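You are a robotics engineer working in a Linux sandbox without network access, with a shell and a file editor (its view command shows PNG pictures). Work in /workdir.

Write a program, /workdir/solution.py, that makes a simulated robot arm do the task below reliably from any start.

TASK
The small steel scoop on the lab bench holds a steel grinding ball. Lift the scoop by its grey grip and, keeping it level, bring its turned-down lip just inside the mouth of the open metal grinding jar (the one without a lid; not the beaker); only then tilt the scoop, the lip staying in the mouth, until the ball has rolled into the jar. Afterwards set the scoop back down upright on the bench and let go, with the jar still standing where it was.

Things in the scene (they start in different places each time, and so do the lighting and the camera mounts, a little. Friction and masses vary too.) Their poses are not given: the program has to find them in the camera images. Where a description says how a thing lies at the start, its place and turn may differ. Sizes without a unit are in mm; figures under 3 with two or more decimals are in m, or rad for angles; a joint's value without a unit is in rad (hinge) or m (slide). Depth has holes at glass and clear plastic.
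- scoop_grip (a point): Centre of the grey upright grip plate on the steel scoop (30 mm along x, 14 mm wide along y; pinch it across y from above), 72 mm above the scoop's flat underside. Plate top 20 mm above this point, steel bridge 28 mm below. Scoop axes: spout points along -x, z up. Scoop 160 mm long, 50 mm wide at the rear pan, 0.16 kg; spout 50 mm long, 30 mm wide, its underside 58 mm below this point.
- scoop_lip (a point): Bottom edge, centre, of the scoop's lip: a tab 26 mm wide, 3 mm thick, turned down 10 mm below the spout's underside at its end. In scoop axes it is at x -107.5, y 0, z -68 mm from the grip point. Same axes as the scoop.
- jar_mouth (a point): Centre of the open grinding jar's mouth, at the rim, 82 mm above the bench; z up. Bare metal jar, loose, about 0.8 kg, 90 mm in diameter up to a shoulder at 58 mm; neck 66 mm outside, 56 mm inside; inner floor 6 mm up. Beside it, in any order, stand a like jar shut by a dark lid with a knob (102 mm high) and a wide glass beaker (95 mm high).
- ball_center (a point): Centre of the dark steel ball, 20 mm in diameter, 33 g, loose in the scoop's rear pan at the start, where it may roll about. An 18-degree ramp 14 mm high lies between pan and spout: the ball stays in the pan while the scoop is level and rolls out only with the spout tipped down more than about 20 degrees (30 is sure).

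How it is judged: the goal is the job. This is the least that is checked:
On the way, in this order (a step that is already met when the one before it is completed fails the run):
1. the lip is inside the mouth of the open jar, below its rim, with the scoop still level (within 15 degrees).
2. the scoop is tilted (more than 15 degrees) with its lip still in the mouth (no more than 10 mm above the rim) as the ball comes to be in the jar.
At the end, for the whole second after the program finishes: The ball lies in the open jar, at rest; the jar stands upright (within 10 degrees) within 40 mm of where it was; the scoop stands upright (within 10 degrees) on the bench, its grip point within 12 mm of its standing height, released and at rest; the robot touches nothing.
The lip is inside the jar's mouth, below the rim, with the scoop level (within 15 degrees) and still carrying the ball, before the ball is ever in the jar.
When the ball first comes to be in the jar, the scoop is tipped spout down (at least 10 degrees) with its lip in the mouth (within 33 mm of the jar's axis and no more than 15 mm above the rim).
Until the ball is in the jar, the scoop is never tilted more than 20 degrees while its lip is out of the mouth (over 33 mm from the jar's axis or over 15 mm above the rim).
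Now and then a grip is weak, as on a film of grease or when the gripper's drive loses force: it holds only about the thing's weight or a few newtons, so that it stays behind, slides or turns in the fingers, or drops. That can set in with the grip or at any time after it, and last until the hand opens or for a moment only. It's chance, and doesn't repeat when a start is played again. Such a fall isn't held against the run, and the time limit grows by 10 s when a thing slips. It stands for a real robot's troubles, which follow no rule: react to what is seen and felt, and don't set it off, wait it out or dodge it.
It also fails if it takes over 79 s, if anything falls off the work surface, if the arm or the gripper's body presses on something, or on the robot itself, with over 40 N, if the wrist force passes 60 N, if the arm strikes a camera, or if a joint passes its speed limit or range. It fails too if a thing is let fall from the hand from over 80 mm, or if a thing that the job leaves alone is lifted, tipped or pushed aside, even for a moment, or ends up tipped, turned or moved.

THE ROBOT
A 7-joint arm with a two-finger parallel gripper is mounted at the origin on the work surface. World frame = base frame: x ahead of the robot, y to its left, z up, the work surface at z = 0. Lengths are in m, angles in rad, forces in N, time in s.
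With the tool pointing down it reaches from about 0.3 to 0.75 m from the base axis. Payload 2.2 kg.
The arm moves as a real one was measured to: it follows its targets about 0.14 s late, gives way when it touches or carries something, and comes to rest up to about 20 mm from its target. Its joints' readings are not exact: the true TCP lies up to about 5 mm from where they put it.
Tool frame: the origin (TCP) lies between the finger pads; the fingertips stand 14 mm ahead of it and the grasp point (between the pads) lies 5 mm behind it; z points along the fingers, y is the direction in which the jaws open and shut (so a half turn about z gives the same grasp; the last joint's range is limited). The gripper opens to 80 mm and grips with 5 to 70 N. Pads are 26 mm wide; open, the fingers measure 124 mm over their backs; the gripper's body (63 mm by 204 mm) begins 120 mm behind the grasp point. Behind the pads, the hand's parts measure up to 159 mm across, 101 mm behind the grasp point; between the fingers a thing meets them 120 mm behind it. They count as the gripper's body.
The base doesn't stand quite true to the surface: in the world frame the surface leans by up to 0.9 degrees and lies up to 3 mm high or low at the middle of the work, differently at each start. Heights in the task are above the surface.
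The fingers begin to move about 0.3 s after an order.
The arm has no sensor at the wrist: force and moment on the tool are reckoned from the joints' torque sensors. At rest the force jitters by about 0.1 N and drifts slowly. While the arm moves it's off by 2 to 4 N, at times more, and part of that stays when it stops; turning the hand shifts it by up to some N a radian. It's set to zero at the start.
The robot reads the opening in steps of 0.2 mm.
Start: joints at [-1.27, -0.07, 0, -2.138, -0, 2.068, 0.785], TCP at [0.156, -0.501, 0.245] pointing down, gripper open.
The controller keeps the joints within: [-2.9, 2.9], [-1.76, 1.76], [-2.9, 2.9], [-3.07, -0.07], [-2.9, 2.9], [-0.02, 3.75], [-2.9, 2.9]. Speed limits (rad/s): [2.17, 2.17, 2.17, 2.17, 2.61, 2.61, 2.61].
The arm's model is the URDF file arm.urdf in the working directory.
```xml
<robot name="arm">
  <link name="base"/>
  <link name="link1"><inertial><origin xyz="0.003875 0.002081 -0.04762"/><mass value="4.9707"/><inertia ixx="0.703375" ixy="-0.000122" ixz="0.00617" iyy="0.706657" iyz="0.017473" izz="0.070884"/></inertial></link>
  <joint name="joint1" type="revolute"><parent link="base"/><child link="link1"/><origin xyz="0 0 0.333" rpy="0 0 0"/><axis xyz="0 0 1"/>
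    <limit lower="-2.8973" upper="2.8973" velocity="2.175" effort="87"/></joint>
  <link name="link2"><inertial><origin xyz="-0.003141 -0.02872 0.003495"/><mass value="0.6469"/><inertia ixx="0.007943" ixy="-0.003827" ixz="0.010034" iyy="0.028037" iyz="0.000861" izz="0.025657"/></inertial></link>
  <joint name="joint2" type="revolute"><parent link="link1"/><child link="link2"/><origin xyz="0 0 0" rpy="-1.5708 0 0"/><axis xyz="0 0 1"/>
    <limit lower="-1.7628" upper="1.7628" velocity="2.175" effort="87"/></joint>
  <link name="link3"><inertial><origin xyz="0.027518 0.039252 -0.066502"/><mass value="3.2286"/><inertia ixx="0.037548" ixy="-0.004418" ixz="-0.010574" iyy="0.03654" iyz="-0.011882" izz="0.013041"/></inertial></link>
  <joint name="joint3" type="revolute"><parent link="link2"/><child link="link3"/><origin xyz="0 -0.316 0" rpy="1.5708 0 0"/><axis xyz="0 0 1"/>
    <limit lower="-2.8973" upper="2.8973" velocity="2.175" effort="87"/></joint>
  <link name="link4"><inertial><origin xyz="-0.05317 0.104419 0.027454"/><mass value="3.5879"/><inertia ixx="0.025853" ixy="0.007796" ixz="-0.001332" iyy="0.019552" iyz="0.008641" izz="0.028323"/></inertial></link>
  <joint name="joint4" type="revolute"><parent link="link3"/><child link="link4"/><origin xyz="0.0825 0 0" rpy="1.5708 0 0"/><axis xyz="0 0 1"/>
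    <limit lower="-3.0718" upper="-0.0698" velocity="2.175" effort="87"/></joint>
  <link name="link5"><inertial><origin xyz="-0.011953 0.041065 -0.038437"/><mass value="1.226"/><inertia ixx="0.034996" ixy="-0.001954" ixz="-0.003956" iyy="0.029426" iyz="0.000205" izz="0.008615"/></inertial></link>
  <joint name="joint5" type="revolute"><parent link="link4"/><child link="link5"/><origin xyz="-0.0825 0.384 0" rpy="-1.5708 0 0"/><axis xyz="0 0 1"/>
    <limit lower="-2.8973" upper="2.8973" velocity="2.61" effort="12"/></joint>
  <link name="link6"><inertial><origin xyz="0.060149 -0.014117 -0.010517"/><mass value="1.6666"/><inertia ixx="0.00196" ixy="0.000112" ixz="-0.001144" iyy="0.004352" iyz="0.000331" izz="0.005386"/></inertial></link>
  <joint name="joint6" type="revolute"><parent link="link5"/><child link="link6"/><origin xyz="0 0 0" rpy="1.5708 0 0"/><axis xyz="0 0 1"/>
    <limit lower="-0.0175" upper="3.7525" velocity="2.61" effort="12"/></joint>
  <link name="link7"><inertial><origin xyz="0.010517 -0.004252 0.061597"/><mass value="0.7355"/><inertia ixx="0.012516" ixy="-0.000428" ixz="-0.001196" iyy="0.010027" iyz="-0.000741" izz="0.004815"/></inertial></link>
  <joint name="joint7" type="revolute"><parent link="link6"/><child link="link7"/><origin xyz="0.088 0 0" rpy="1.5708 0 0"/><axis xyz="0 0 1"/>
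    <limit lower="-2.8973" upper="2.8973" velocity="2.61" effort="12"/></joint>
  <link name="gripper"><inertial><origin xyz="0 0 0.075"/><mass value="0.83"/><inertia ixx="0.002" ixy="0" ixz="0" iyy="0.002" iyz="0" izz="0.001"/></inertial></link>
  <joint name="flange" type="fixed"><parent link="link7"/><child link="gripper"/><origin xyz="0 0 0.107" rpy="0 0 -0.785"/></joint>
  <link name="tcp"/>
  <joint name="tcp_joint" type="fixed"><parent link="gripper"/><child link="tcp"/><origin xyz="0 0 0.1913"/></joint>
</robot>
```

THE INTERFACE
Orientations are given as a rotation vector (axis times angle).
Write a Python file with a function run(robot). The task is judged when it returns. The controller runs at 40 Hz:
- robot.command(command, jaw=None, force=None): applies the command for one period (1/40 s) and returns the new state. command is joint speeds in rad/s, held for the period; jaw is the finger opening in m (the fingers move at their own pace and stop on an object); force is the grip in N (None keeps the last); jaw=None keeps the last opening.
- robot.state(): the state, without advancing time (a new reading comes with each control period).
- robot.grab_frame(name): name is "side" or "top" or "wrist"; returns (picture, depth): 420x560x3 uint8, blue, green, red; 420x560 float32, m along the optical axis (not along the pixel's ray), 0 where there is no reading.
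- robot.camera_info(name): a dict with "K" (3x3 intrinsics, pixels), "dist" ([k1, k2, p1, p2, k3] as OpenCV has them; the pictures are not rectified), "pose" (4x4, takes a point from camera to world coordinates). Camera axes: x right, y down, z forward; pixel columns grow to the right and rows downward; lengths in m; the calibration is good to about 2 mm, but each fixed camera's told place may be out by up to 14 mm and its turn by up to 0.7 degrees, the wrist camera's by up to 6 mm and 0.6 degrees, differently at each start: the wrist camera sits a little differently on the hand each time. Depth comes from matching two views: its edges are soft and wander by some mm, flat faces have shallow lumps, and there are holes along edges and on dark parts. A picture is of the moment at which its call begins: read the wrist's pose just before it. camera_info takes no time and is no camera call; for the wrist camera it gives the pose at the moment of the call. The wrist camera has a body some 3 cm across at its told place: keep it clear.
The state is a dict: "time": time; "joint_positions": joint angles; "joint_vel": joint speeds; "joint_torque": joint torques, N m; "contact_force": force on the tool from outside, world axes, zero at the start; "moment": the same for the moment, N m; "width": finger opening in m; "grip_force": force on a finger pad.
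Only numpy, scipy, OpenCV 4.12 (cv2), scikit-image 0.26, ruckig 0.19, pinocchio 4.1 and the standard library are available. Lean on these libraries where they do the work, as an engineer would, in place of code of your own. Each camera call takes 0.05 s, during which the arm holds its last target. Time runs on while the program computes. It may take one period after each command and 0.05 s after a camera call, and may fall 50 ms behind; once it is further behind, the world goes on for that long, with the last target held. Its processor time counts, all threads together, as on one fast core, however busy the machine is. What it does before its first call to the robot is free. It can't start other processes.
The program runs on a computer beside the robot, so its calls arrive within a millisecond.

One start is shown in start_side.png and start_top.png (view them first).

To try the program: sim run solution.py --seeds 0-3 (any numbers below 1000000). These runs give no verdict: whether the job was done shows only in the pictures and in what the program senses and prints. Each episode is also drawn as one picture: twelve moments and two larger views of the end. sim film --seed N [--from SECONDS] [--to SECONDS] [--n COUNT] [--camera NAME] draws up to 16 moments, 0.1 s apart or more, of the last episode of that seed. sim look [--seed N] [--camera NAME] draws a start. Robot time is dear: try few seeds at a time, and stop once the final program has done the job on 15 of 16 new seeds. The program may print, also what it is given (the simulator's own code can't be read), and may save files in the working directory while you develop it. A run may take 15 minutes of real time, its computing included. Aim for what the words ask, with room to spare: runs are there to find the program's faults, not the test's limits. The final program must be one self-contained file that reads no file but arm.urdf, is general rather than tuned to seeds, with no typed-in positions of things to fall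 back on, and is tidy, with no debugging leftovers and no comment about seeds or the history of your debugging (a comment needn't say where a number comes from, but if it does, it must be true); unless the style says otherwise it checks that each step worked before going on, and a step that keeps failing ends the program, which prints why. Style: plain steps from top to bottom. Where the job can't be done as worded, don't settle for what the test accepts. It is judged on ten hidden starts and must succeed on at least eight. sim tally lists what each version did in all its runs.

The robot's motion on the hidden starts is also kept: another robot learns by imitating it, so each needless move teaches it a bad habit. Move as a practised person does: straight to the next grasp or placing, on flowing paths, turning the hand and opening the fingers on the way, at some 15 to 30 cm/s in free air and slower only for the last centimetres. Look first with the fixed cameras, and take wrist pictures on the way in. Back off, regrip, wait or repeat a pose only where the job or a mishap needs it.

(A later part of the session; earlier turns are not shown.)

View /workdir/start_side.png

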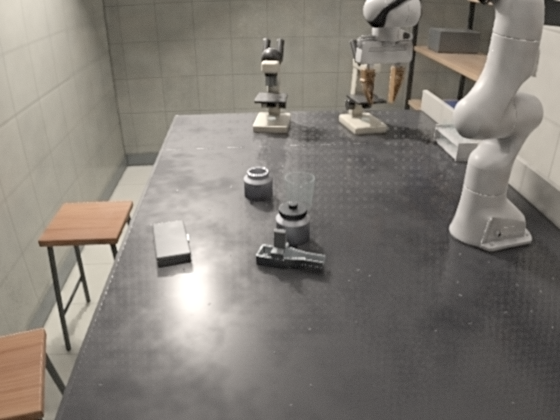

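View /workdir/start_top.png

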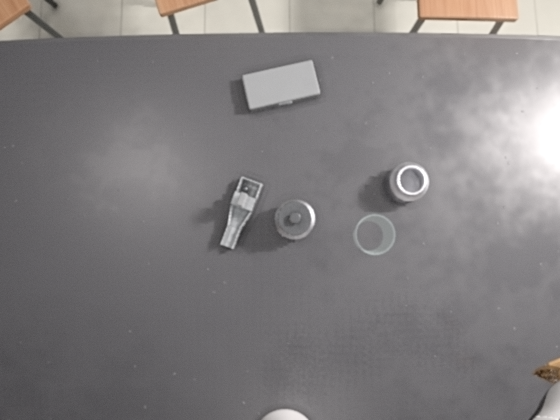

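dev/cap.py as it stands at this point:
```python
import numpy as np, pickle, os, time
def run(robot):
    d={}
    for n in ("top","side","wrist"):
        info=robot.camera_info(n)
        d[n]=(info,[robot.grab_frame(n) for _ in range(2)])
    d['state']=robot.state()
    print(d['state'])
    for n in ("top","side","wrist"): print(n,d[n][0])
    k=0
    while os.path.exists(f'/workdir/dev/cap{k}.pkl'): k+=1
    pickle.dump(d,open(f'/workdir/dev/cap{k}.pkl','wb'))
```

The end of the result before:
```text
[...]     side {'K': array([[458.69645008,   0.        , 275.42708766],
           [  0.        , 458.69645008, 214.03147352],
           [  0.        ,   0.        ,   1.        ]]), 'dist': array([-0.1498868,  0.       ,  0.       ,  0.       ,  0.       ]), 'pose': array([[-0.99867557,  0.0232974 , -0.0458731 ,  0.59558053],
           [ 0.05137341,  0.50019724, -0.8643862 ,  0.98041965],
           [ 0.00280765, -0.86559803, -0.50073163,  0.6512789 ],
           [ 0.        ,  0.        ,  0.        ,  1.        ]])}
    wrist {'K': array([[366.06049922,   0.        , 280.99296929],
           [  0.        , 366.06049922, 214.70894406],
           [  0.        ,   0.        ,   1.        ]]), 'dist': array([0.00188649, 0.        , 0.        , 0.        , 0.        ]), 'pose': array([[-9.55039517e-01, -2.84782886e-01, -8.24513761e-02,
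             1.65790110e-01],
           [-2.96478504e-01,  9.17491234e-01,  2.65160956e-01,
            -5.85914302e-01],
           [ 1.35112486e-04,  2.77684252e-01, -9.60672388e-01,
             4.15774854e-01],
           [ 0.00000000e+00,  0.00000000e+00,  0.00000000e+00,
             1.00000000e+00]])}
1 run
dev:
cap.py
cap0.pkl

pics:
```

```bash
cd /workdir; sed -i '/print/d' dev/cap.py; sim run dev/cap.py --seeds 1-11 | grep -v peaks; ls dev pics
cat > dev/v.py <<'E'
import pickle,cv2,numpy as np,glob
for cam in('top','side'):
  ims=[]
  for k in range(12):
    d=pickle.load(open(f'dev/cap{k}.pkl','rb'))
    ims.append(d[cam][1][0][0])
  cv2.imwrite(f'dev/{cam}.png',np.vstack([np.hstack(ims[i*3:i*3+3]) for i in range(4)]))
E
python3 dev/v.py
```

View /workdir/dev/top.png

View /workdir/dev/side.png

```text
seed 1: ran (1.6 s)
seed 2: ran (1.6 s)
seed 3: ran (1.6 s)
seed 4: ran (1.6 s)
seed 5: ran (1.6 s)
seed 6: ran (1.6 s)
seed 7: ran (1.6 s)
seed 8: ran (1.6 s)
seed 9: ran (1.6 s)
seed 10: ran (1.6 s)
seed 11: ran (1.6 s)
11 run
dev:
cap.py
cap0.pkl
cap1.pkl
cap10.pkl
cap11.pkl
cap2.pkl
cap3.pkl
cap4.pkl
cap5.pkl
cap6.pkl
cap7.pkl
cap8.pkl
cap9.pkl

pics:
```

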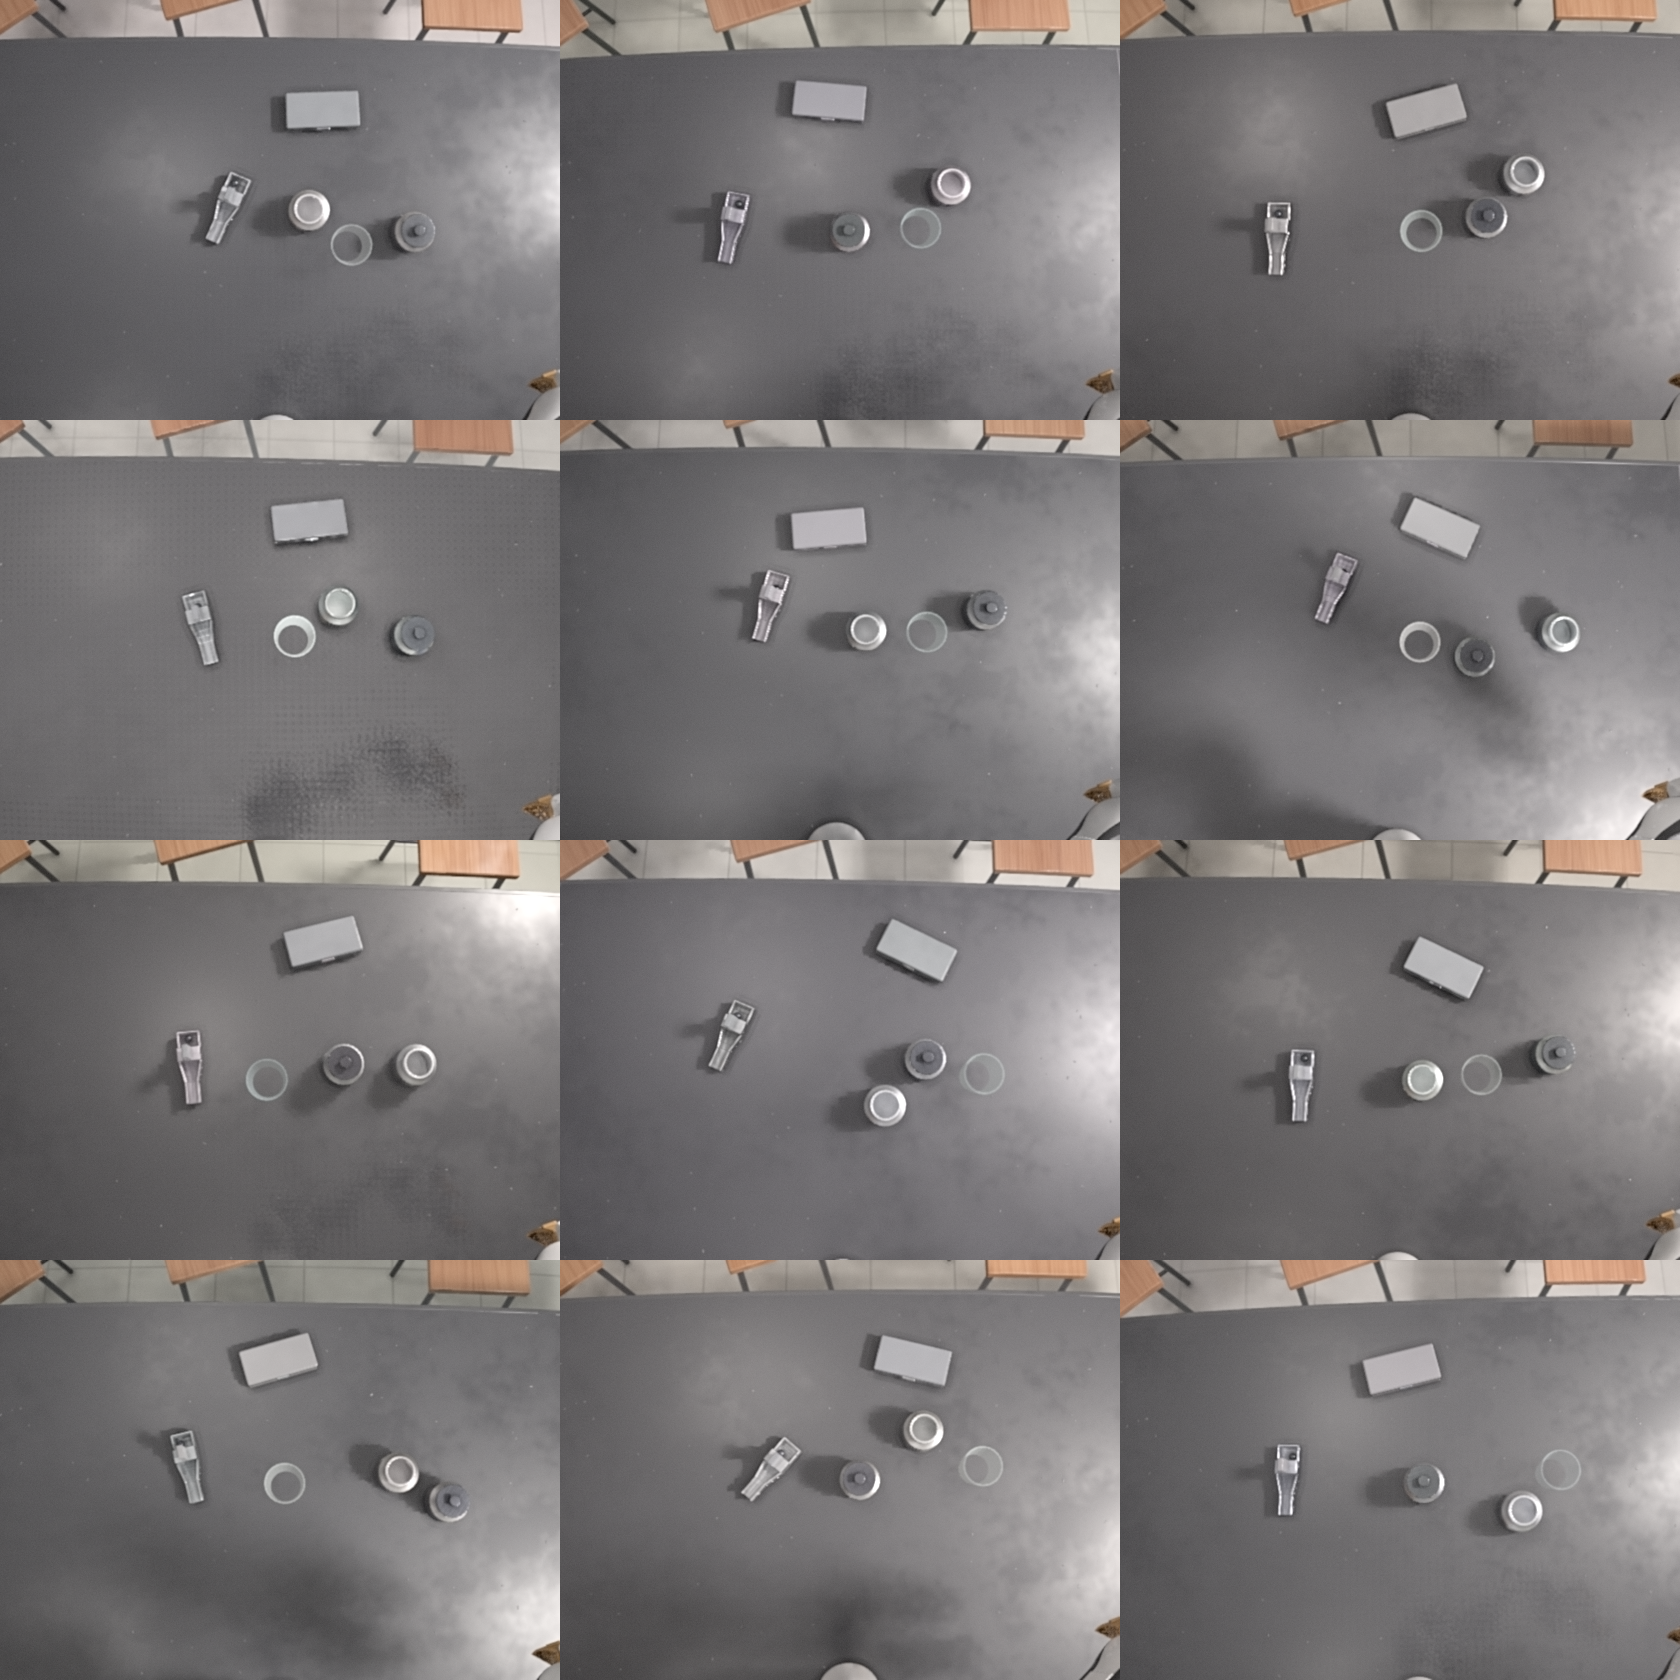

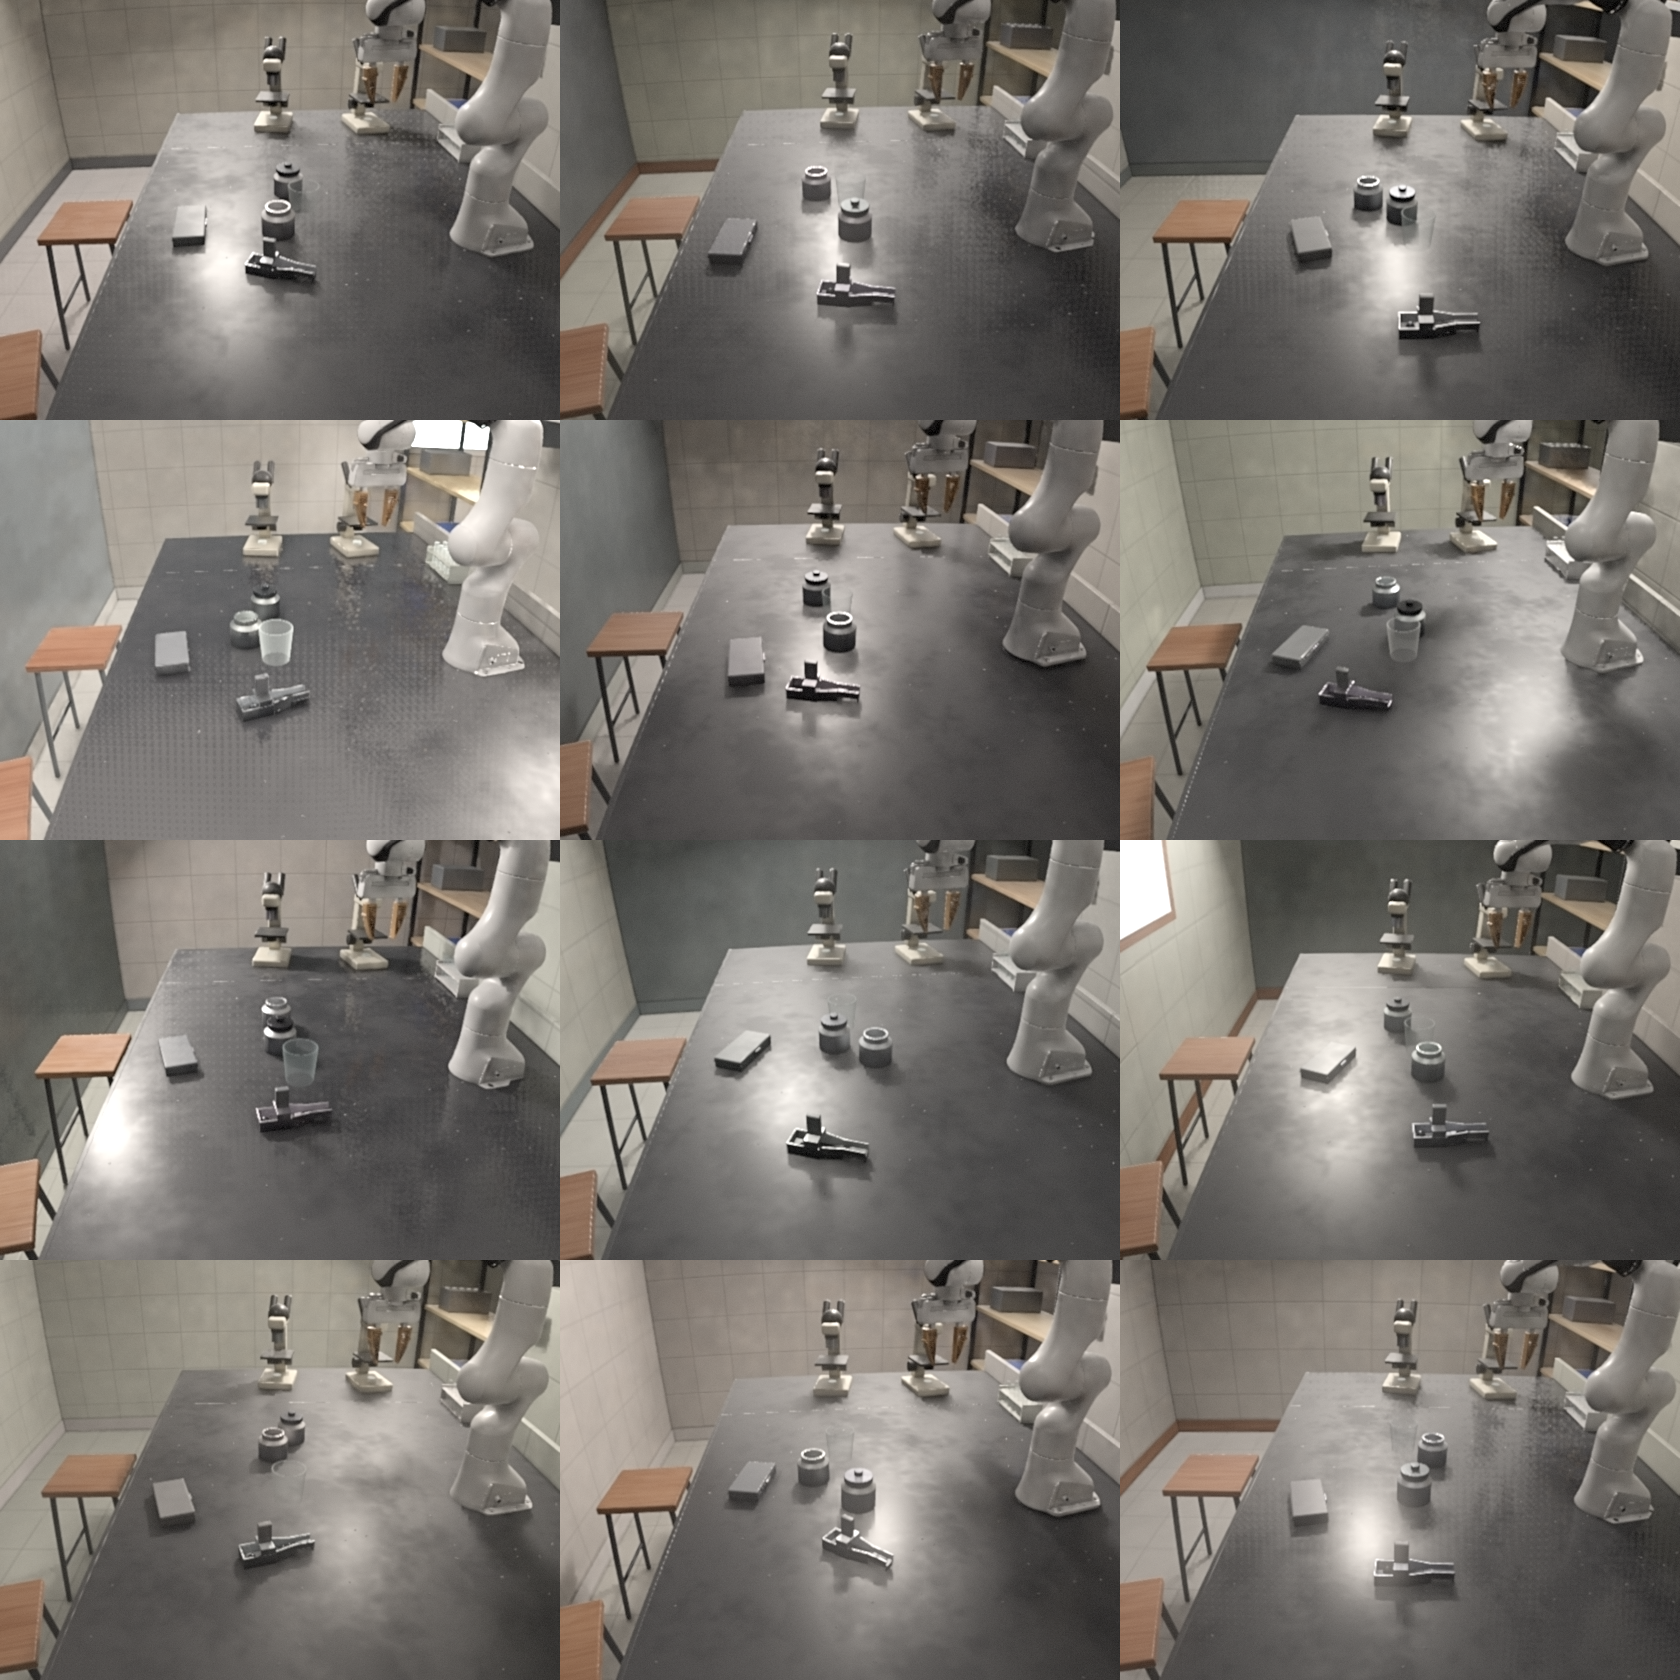

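```bash
cd /workdir; cat > dev/u.py <<'E'
import pickle,cv2,numpy as np
def rays(info):
    u,v=np.meshgrid(np.arange(560.),np.arange(420.))
    p=cv2.undistortPoints(np.stack([u,v],-1).reshape(-1,1,2),info['K'],info['dist']).reshape(420,560,2)
    return np.dstack([p,np.ones((420,560))])
def cloud(info,dep):
    T=info['pose'];return (rays(info)*dep[...,None])@T[:3,:3].T+T[:3,3]
def plane(P,ok):
    m=ok&(abs(P[...,2])<.04)&(P[...,0]>.2)&(P[...,0]<.8)&(abs(P[...,1])<.45)
    Q=P[m];A=np.c_[Q[:,:2],np.ones(len(Q))];k=np.ones(len(Q),bool)
    for t in(.015,.008,.005,.004):
        c=np.linalg.lstsq(A[k],Q[k,2],rcond=None)[0];k=abs(A@c-Q[:,2])<t
    return c,np.std((A@c-Q[:,2])[k])
def col(h,ok,lo=-.01,hi=.11):
    im=cv2.applyColorMap(np.clip((h-lo)/(hi-lo)*255,0,255).astype(np.uint8),cv2.COLORMAP_TURBO);im[~ok]=0;return im
E
cat > dev/v.py <<'E'
from u import *
rows=[]
for k in range(12):
    d=pickle.load(open(f'dev/cap{k}.pkl','rb'))
    r=[]
    for cam in ('top','side'):
        info,fr=d[cam];im,dep=fr[0];P=cloud(info,dep);ok=dep>0
        c,s=plane(P,ok);print(k,cam,c.round(4),round(s,4),np.std((fr[0][1]-fr[1][1])[150:300,150:400][(ok&(fr[1][1]>0))[150:300,150:400]]))
        h=P[...,2]-P[...,0]*c[0]-P[...,1]*c[1]-c[2]
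        if cam=='top': r+=[im[130:300,130:480],col(h,ok)[130:300,130:480]]
    if k in(0,3,6,9,10):rows.append(np.hstack(r))
cv2.imwrite('dev/a.png',cv2.resize(np.vstack(rows),None,fx=2.3,fy=2.3,interpolation=cv2.INTER_NEAREST))
E
python3 dev/v.py
```

View /workdir/dev/a.png

```text
0 top [-0.0054  0.0082  0.013 ] 0.002 0.00365661
0 side [-0.0119  0.0134 -0.0025] 0.0016 0.004992983
1 top [-0.0127 -0.     -0.0016] 0.002 0.0039643105
1 side [-0.0157  0.003   0.0015] 0.0017 0.004977295
2 top [0.0047 0.0137 0.007 ] 0.002 0.0036611361
2 side [ 0.0107  0.0163 -0.0135] 0.0016 0.0052216835
3 top [-0.0146  0.0091  0.0048] 0.002 0.0038614061
3 side [-0.0172 -0.0011  0.0033] 0.0016 0.005359781
4 top [ 0.0101 -0.0047 -0.0005] 0.002 0.0037142246
4 side [ 0.0175 -0.0049 -0.0048] 0.0016 0.004866534
5 top [-0.0011  0.013  -0.0048] 0.002 0.0036720173
5 side [ 0.0014  0.0191 -0.0055] 0.0016 0.0049389703
6 top [-0.0084 -0.0048  0.0105] 0.0019 0.0035304292
6 side [-0.0028  0.0012  0.0077] 0.0016 0.00481071
7 top [ 0.0151  0.011  -0.0061] 0.002 0.0037484488
7 side [ 0.006   0.0138 -0.0022] 0.0016 0.0047358
8 top [-0.0066 -0.0034  0.0112] 0.002 0.0037271194
8 side [-0.0088 -0.0058  0.0134] 0.0016 0.005121961
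9 top [-0.0091 -0.0074  0.006 ] 0.002 0.003612445
9 side [-0.0154  0.004  -0.0143] 0.0017 0.0049016913
10 top [-0.0014 -0.0054 -0.0066] 0.002 0.003874066
10 side [ 0.0087 -0.0028 -0.0018] 0.0016 0.0051442804
11 top [-0.0158  0.0158  0.0033] 0.002 0.0037465408
11 side [-0.013   0.0135  0.0028] 0.0016 0.0052117133
```

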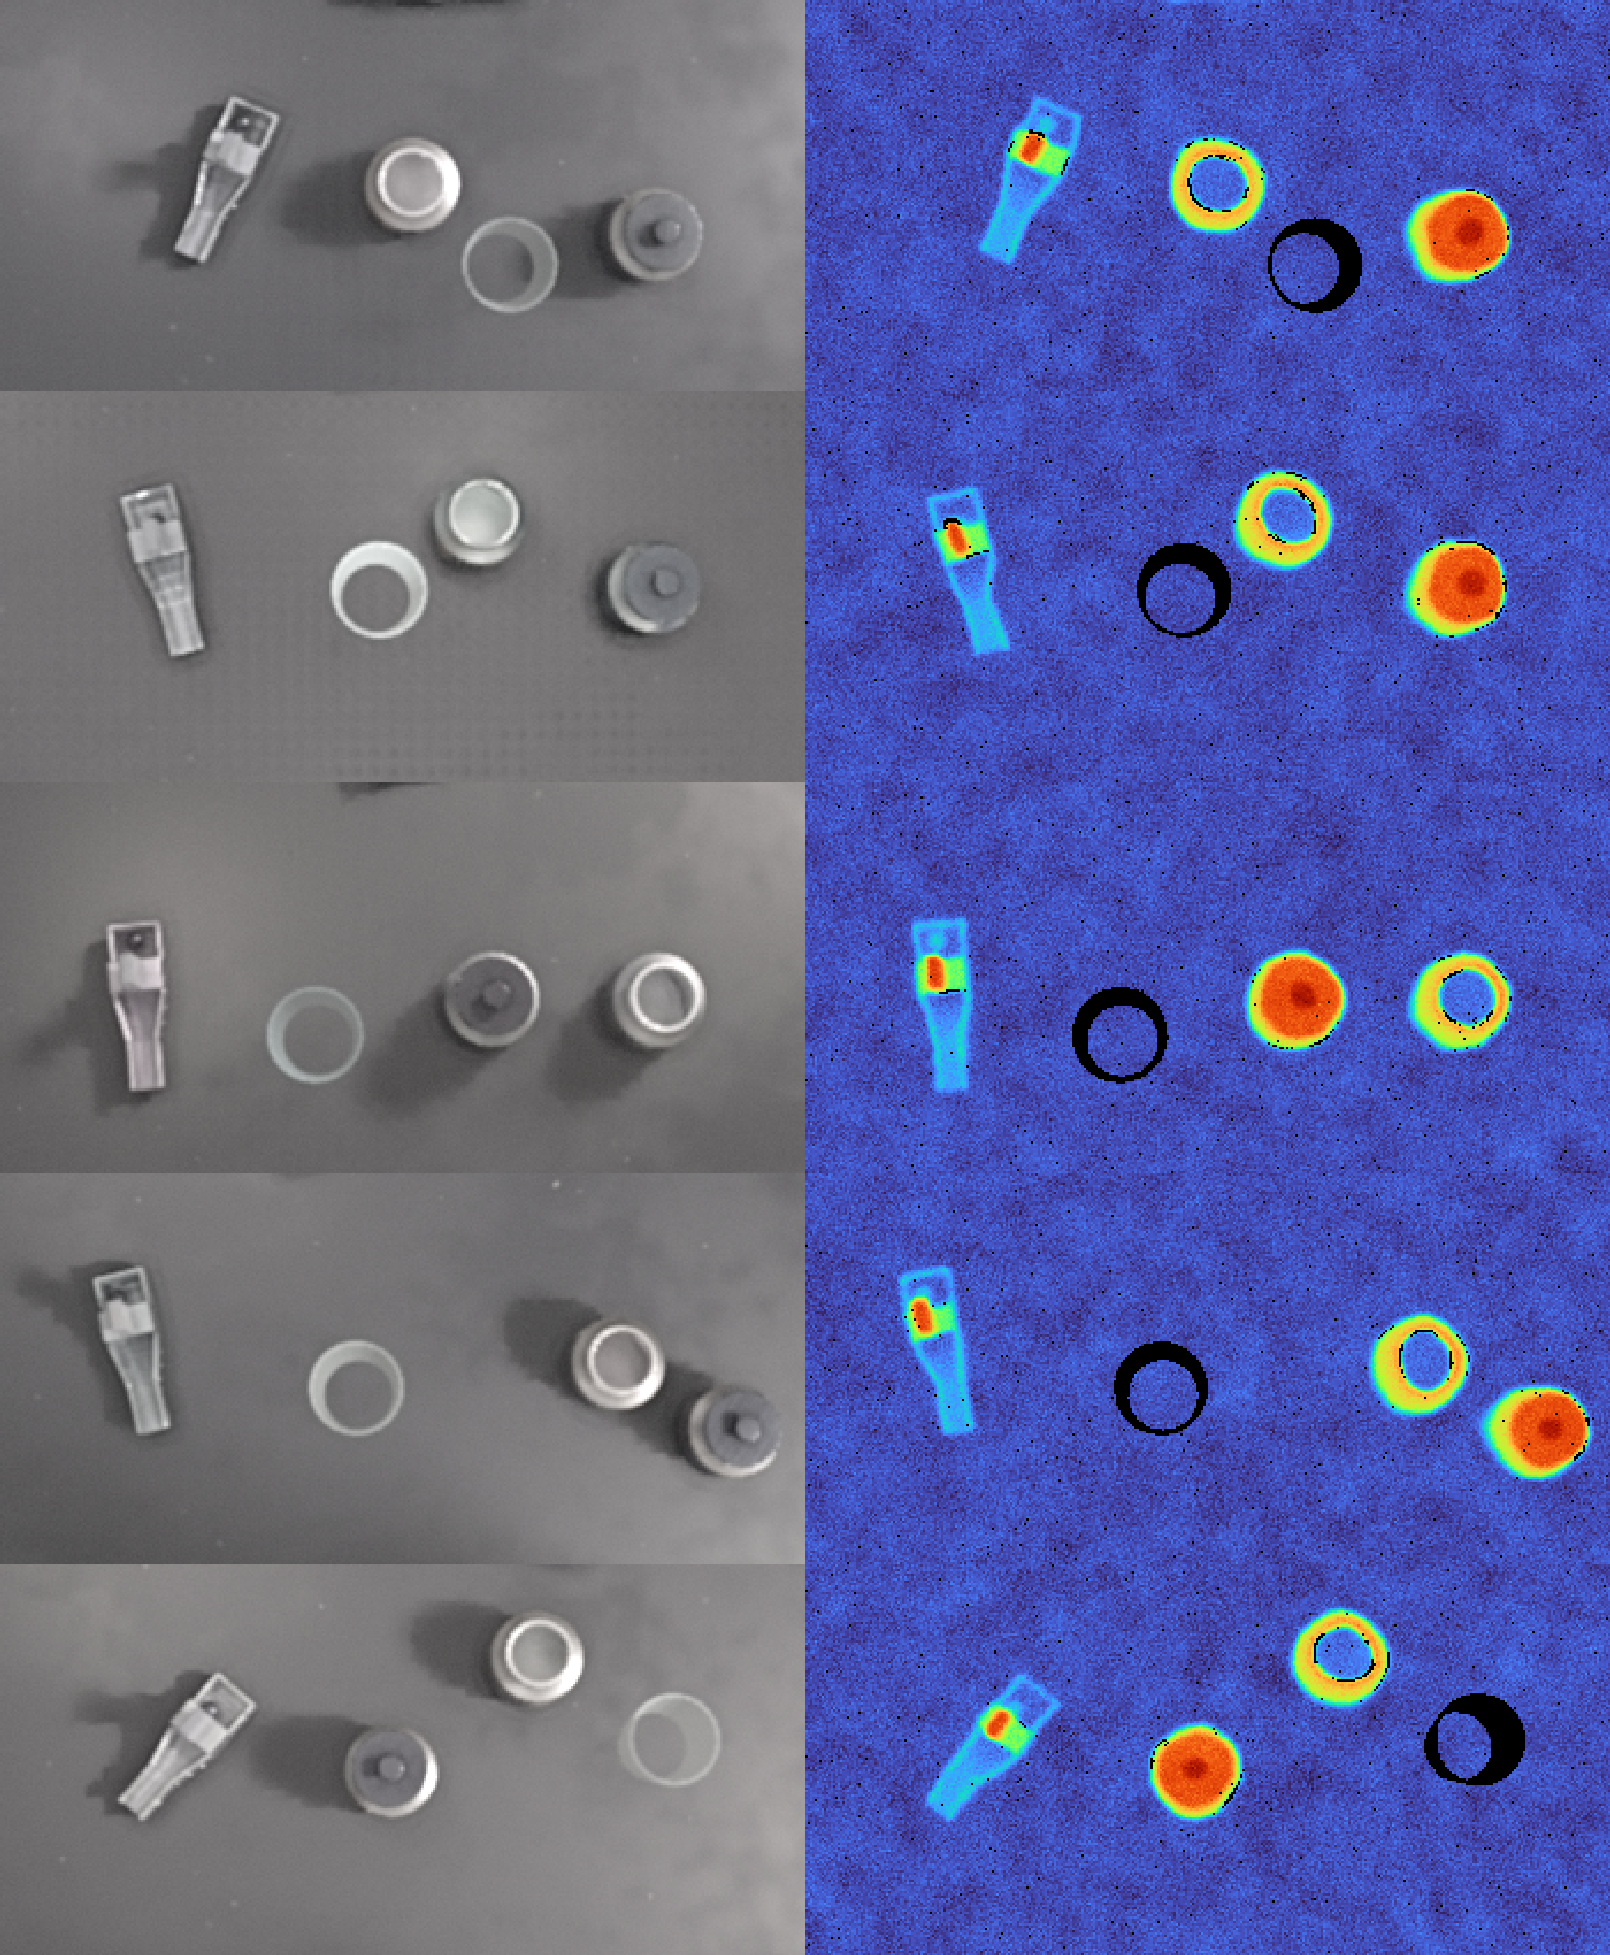

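```bash
cd /workdir; cat > dev/v.py <<'E'
from u import *
import pinocchio as pin
m=pin.buildModelFromUrdf('arm.urdf');D=m.createData();f=m.getFrameId('tcp')
ims=[]
for k in range(12):
    d=pickle.load(open(f'dev/cap{k}.pkl','rb'))
    pin.framesForwardKinematics(m,D,d['state']['joint_positions']);T=D.oMf[f].homogeneous
    info,fr=d['wrist'];X=np.linalg.inv(T)@info['pose']
    P=cloud(info,fr[0][1]);ok=fr[0][1]>0
    print(k,X[:3,3].round(4),cv2.Rodrigues(X[:3,:3])[0].ravel().round(3),info['K'][0,0].round(1),info['K'][:2,2].round(1),info['dist'][0].round(3))
    if k<3:
        Q=cloud(dict(info,pose=X),fr[0][1])
        ims.append(np.hstack([fr[0][0],col(Q[...,2],ok,-.1,.05),col(P[...,2],ok,-.02,.02)]))
cv2.imwrite('dev/a.png',np.vstack(ims))
E
python3 dev/v.py
```

View /workdir/dev/a.png

```text
0 [ 0.0836  0.0153 -0.1714] [-0.22  -0.22   1.559] 366.1 [281.  214.7] 0.002
1 [ 0.0836  0.0153 -0.1714] [-0.22  -0.22   1.559] 366.1 [281.  214.7] 0.002
2 [ 0.0836  0.0153 -0.1714] [-0.22  -0.22   1.559] 366.1 [281.  214.7] 0.002
3 [ 0.0836  0.0153 -0.1714] [-0.22  -0.22   1.559] 366.1 [281.  214.7] 0.002
4 [ 0.0836  0.0153 -0.1714] [-0.22  -0.22   1.559] 366.1 [281.  214.7] 0.002
5 [ 0.0836  0.0153 -0.1714] [-0.22  -0.22   1.559] 366.1 [281.  214.7] 0.002
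6 [ 0.0836  0.0153 -0.1714] [-0.22  -0.22   1.559] 366.1 [281.  214.7] 0.002
7 [ 0.0836  0.0153 -0.1714] [-0.22  -0.22   1.559] 366.1 [281.  214.7] 0.002
8 [ 0.0836  0.0153 -0.1714] [-0.22  -0.22   1.559] 366.1 [281.  214.7] 0.002
9 [ 0.0836  0.0153 -0.1714] [-0.22  -0.22   1.559] 366.1 [281.  214.7] 0.002
10 [ 0.0836  0.0153 -0.1714] [-0.22  -0.22   1.559] 366.1 [281.  214.7] 0.002
11 [ 0.0836  0.0153 -0.1714] [-0.22  -0.22   1.559] 366.1 [281.  214.7] 0.002
```

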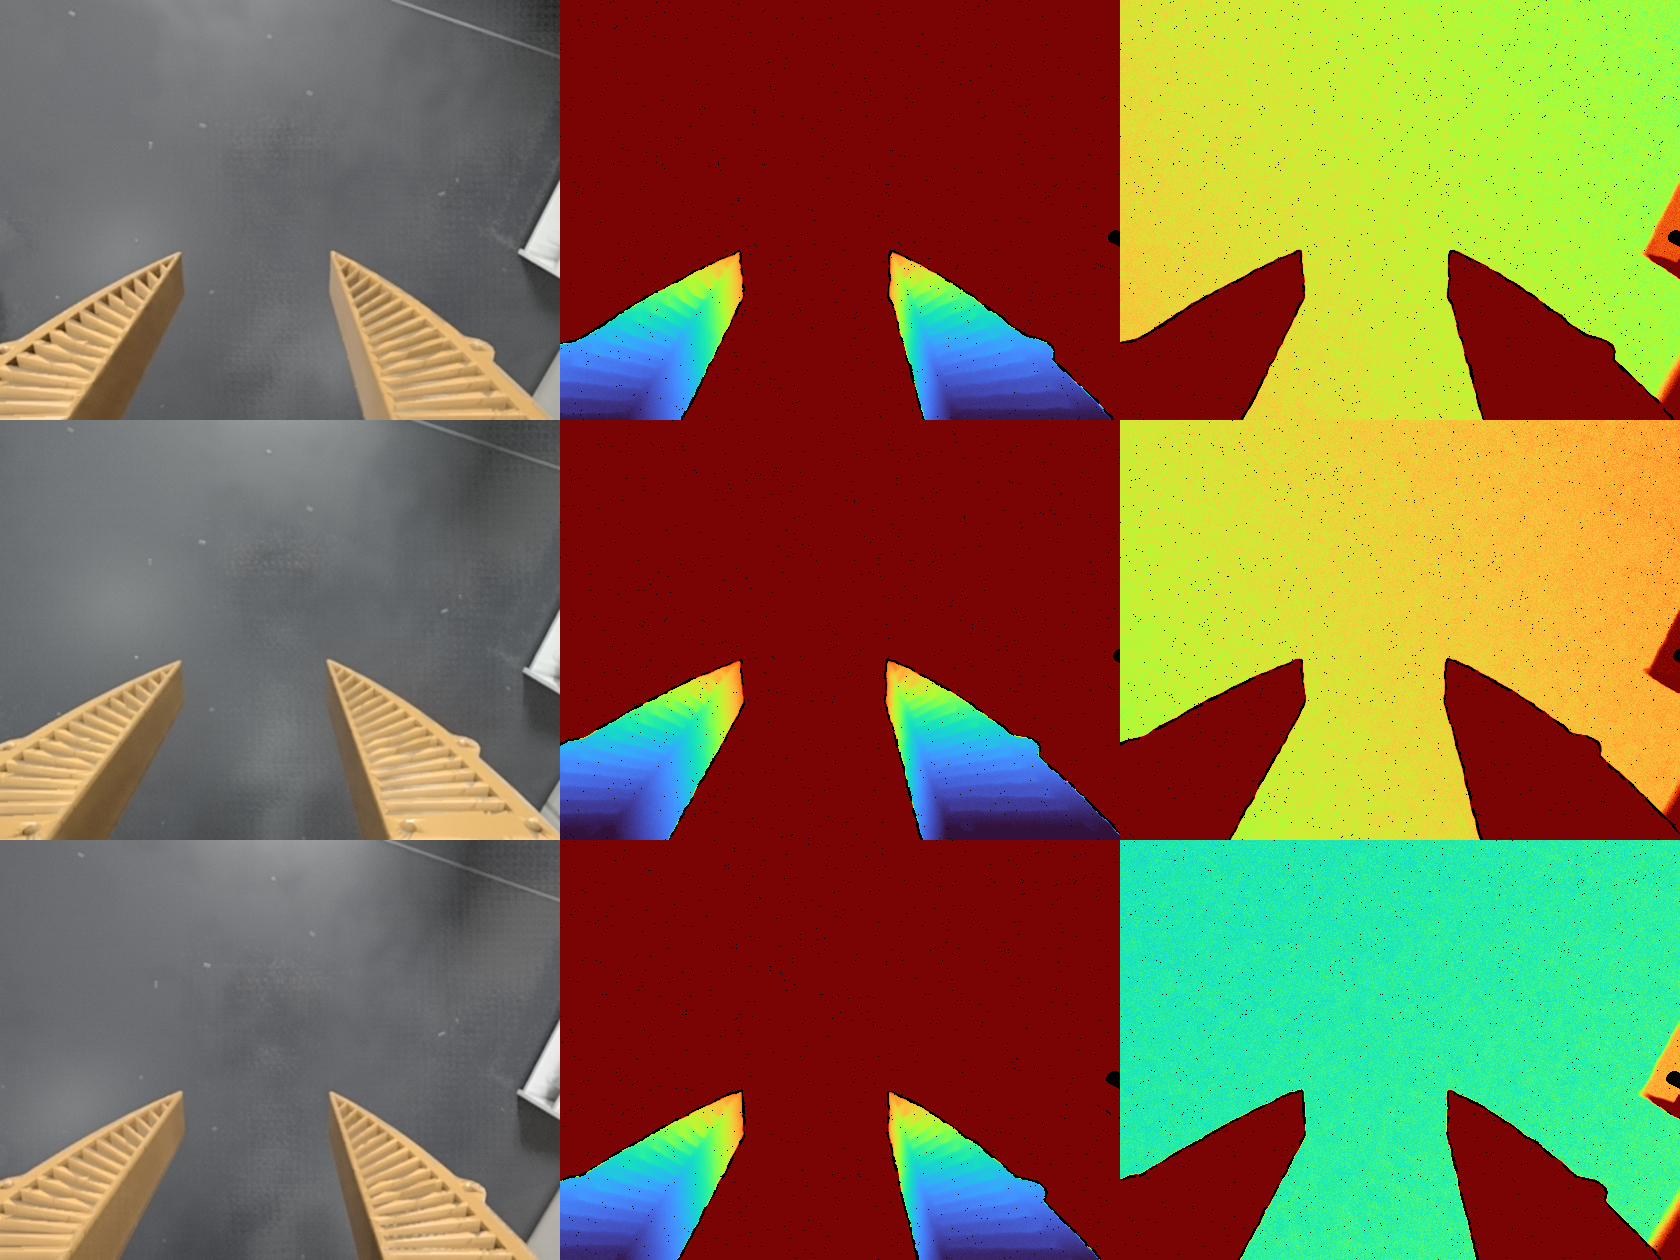

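```bash
cd /workdir; cat > dev/exp1.py <<'E'
import sys; sys.path.insert(0,'/workdir/dev')
from u import *
import pinocchio as pin, os
from scipy import ndimage as ni
from scipy.spatial.transform import Rotation as Rot
m=pin.buildModelFromUrdf('/workdir/arm.urdf');D=m.createData();F=m.getFrameId('tcp')
def fk(q):
    pin.framesForwardKinematics(m,D,q);return D.oMf[F].homogeneous.copy()
def pose(v):
    T=np.eye(4);T[:3,:3]=Rot.from_euler('ZYX',[v[3],v[4],np.pi]).as_matrix();T[:3,3]=v[:3];return T
def ik(T,q):
    q=q.copy()
    for i in range(3):
        C=fk(q);e=np.r_[T[:3,3]-C[:3,3],pin.log3(T[:3,:3]@C[:3,:3].T)]
        J=pin.computeFrameJacobian(m,D,q,F,pin.LOCAL_WORLD_ALIGNED);Ji=np.linalg.pinv(J)
        n=np.zeros(7);n[2]=-.05*q[2]
        q+=Ji@e+n-Ji@J@n
    return q
def rough(info,dep):
    P=cloud(info,dep);ok=dep>0;c,_=plane(P,ok);h=P[...,2]-P[...,0]*c[0]-P[...,1]*c[1]-c[2]
    M=ok&(h>.012)&(P[...,0]>.25)&(P[...,0]<.8)&(abs(P[...,1])<.45)
    L,n=ni.label(M)
    for i in range(1,n+1):
        k=L==i
        if k.sum()<500:continue
        Q=P[k][:,:2];H=h[k]
        if H.max()>.07 and np.median(H)<.04:
            g=Q[H>.075].mean(0);u=np.linalg.svd(Q-Q.mean(0),full_matrices=False)[2][0]
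            if u@(Q.mean(0)-g)<0:u=-u
            sc=(g,np.arctan2(u[1],u[0])%(2*np.pi))
        elif .05<np.median(H)<.078: jar=Q[H>.07].mean(0)
    return sc,jar
def run(robot):
    log=[];pics=[]
    info=robot.camera_info('top');(g,yaw),jar=rough(info,robot.grab_frame('top')[1]);print(g,yaw,jar)
    s=robot.state();q=s['joint_positions'].copy();T=fk(q)
    S=dict(v=np.r_[T[:3,3],np.arctan2(T[1,0],T[0,0]),0],q=q,off=np.zeros(7),hist=[q]*6,ki=0)
    def step(v,**k):
        qn=ik(pose(v),S['q']);d=S['ki']*(S['hist'][-6]-robot.state()['joint_positions']);S['off']=S['off']+d/40
        s=robot.command((qn-S['q'])*40+d,**k);S['q']=qn;S['hist'].append(qn);log.append(dict(s,qref=qn,off=S['off']))
    def go(v,T,hold=0,**k):
        v=np.array(v,float);a=S['v'];n=int(T*40)
        for i in range(1,n+1):
            u=i/n;step(a+(v-a)*u**3*(10-15*u+6*u*u),**k)
        for i in range(int(hold*40)):step(v,**k)
        S['v']=v
    def pic(n):
        s=robot.state();i=robot.camera_info('wrist');pics.append((n,s,i,robot.grab_frame('wrist')))
    pic('start')
    go([*g,.17,yaw,0],4,1.);pic('above')
    S['ki']=2
    go([*g,.125,yaw,0],1,1.5);pic('near')
    go([*g,.075,yaw,0],1,1.);pic('at')
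    go(S['v'],.1,1.5,jaw=0,force=40);pic('closed')
    go([*g,.19,yaw,0],1.2,1);pic('lifted')
    u=np.array([np.cos(yaw),np.sin(yaw)])
    go([*(jar-.1175*u),.19,yaw,0],2,1);pic('overjar')
    go([*(jar-.1175*u),.17,yaw,0],1,1);pic('overjar2')
    go([*(jar-.1175*u),.19,yaw,0],.7,0)
    go([*g,.19,yaw,0],2,0);go([*g,.075,yaw,0],1.5,1);pic('down');go(S['v'],.1,1,jaw=.05);pic('open')
    k=0
    while os.path.exists(f'/workdir/dev/e{k}.pkl'): k+=1
    pickle.dump((log,pics),open(f'/workdir/dev/e{k}.pkl','wb'))
E
sim run dev/exp1.py --seeds 0-1; python3 -c "import matplotlib"; ls pics
cat > dev/v.py <<'E'
from u import *
log,pics=pickle.load(open('dev/e0.pkl','rb'))
ims=[]
for n,s,i,(im,dep) in pics:
    if n in('above','at','closed','overjar','overjar2'):
        P=cloud(i,dep);ims.append(np.hstack([im,col(P[...,2],dep>0,-.01,.11 if n[0]!='o' else .16)]))
cv2.imwrite('dev/a.png',np.vstack(ims))
E
python3 dev/v.py
```

View /workdir/dev/a.png

```text
seed 0: ran (26.45 s)
  peaks (forces smoothed over 0.04 s; joint_speed as a share of its limit): {'wrist_N': 6.69, 'joint_speed': 0.41}
  printed:
    [0.56859306 0.11137338] 2.738351161063895 [ 0.54014924 -0.06471043]
seed 1: ran (26.45 s)
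  peaks (forces smoothed over 0.04 s; joint_speed as a share of its limit): {'wrist_N': 5.72, 'joint_speed': 0.5}
  printed:
    [0.55992046 0.18093324] 3.4096758241592715 [ 0.58751247 -0.12946238]
seed 0 drawn, picture: /workdir/pics/film_14_0.png
seed 1 drawn, picture: /workdir/pics/film_14_1.png
2 run
film_14_0.png
film_14_1.png
Traceback (most recent call last):
  File "<string>", line 1, in <module>
    import matplotlib
ModuleNotFoundError: No module named 'matplotlib'
```

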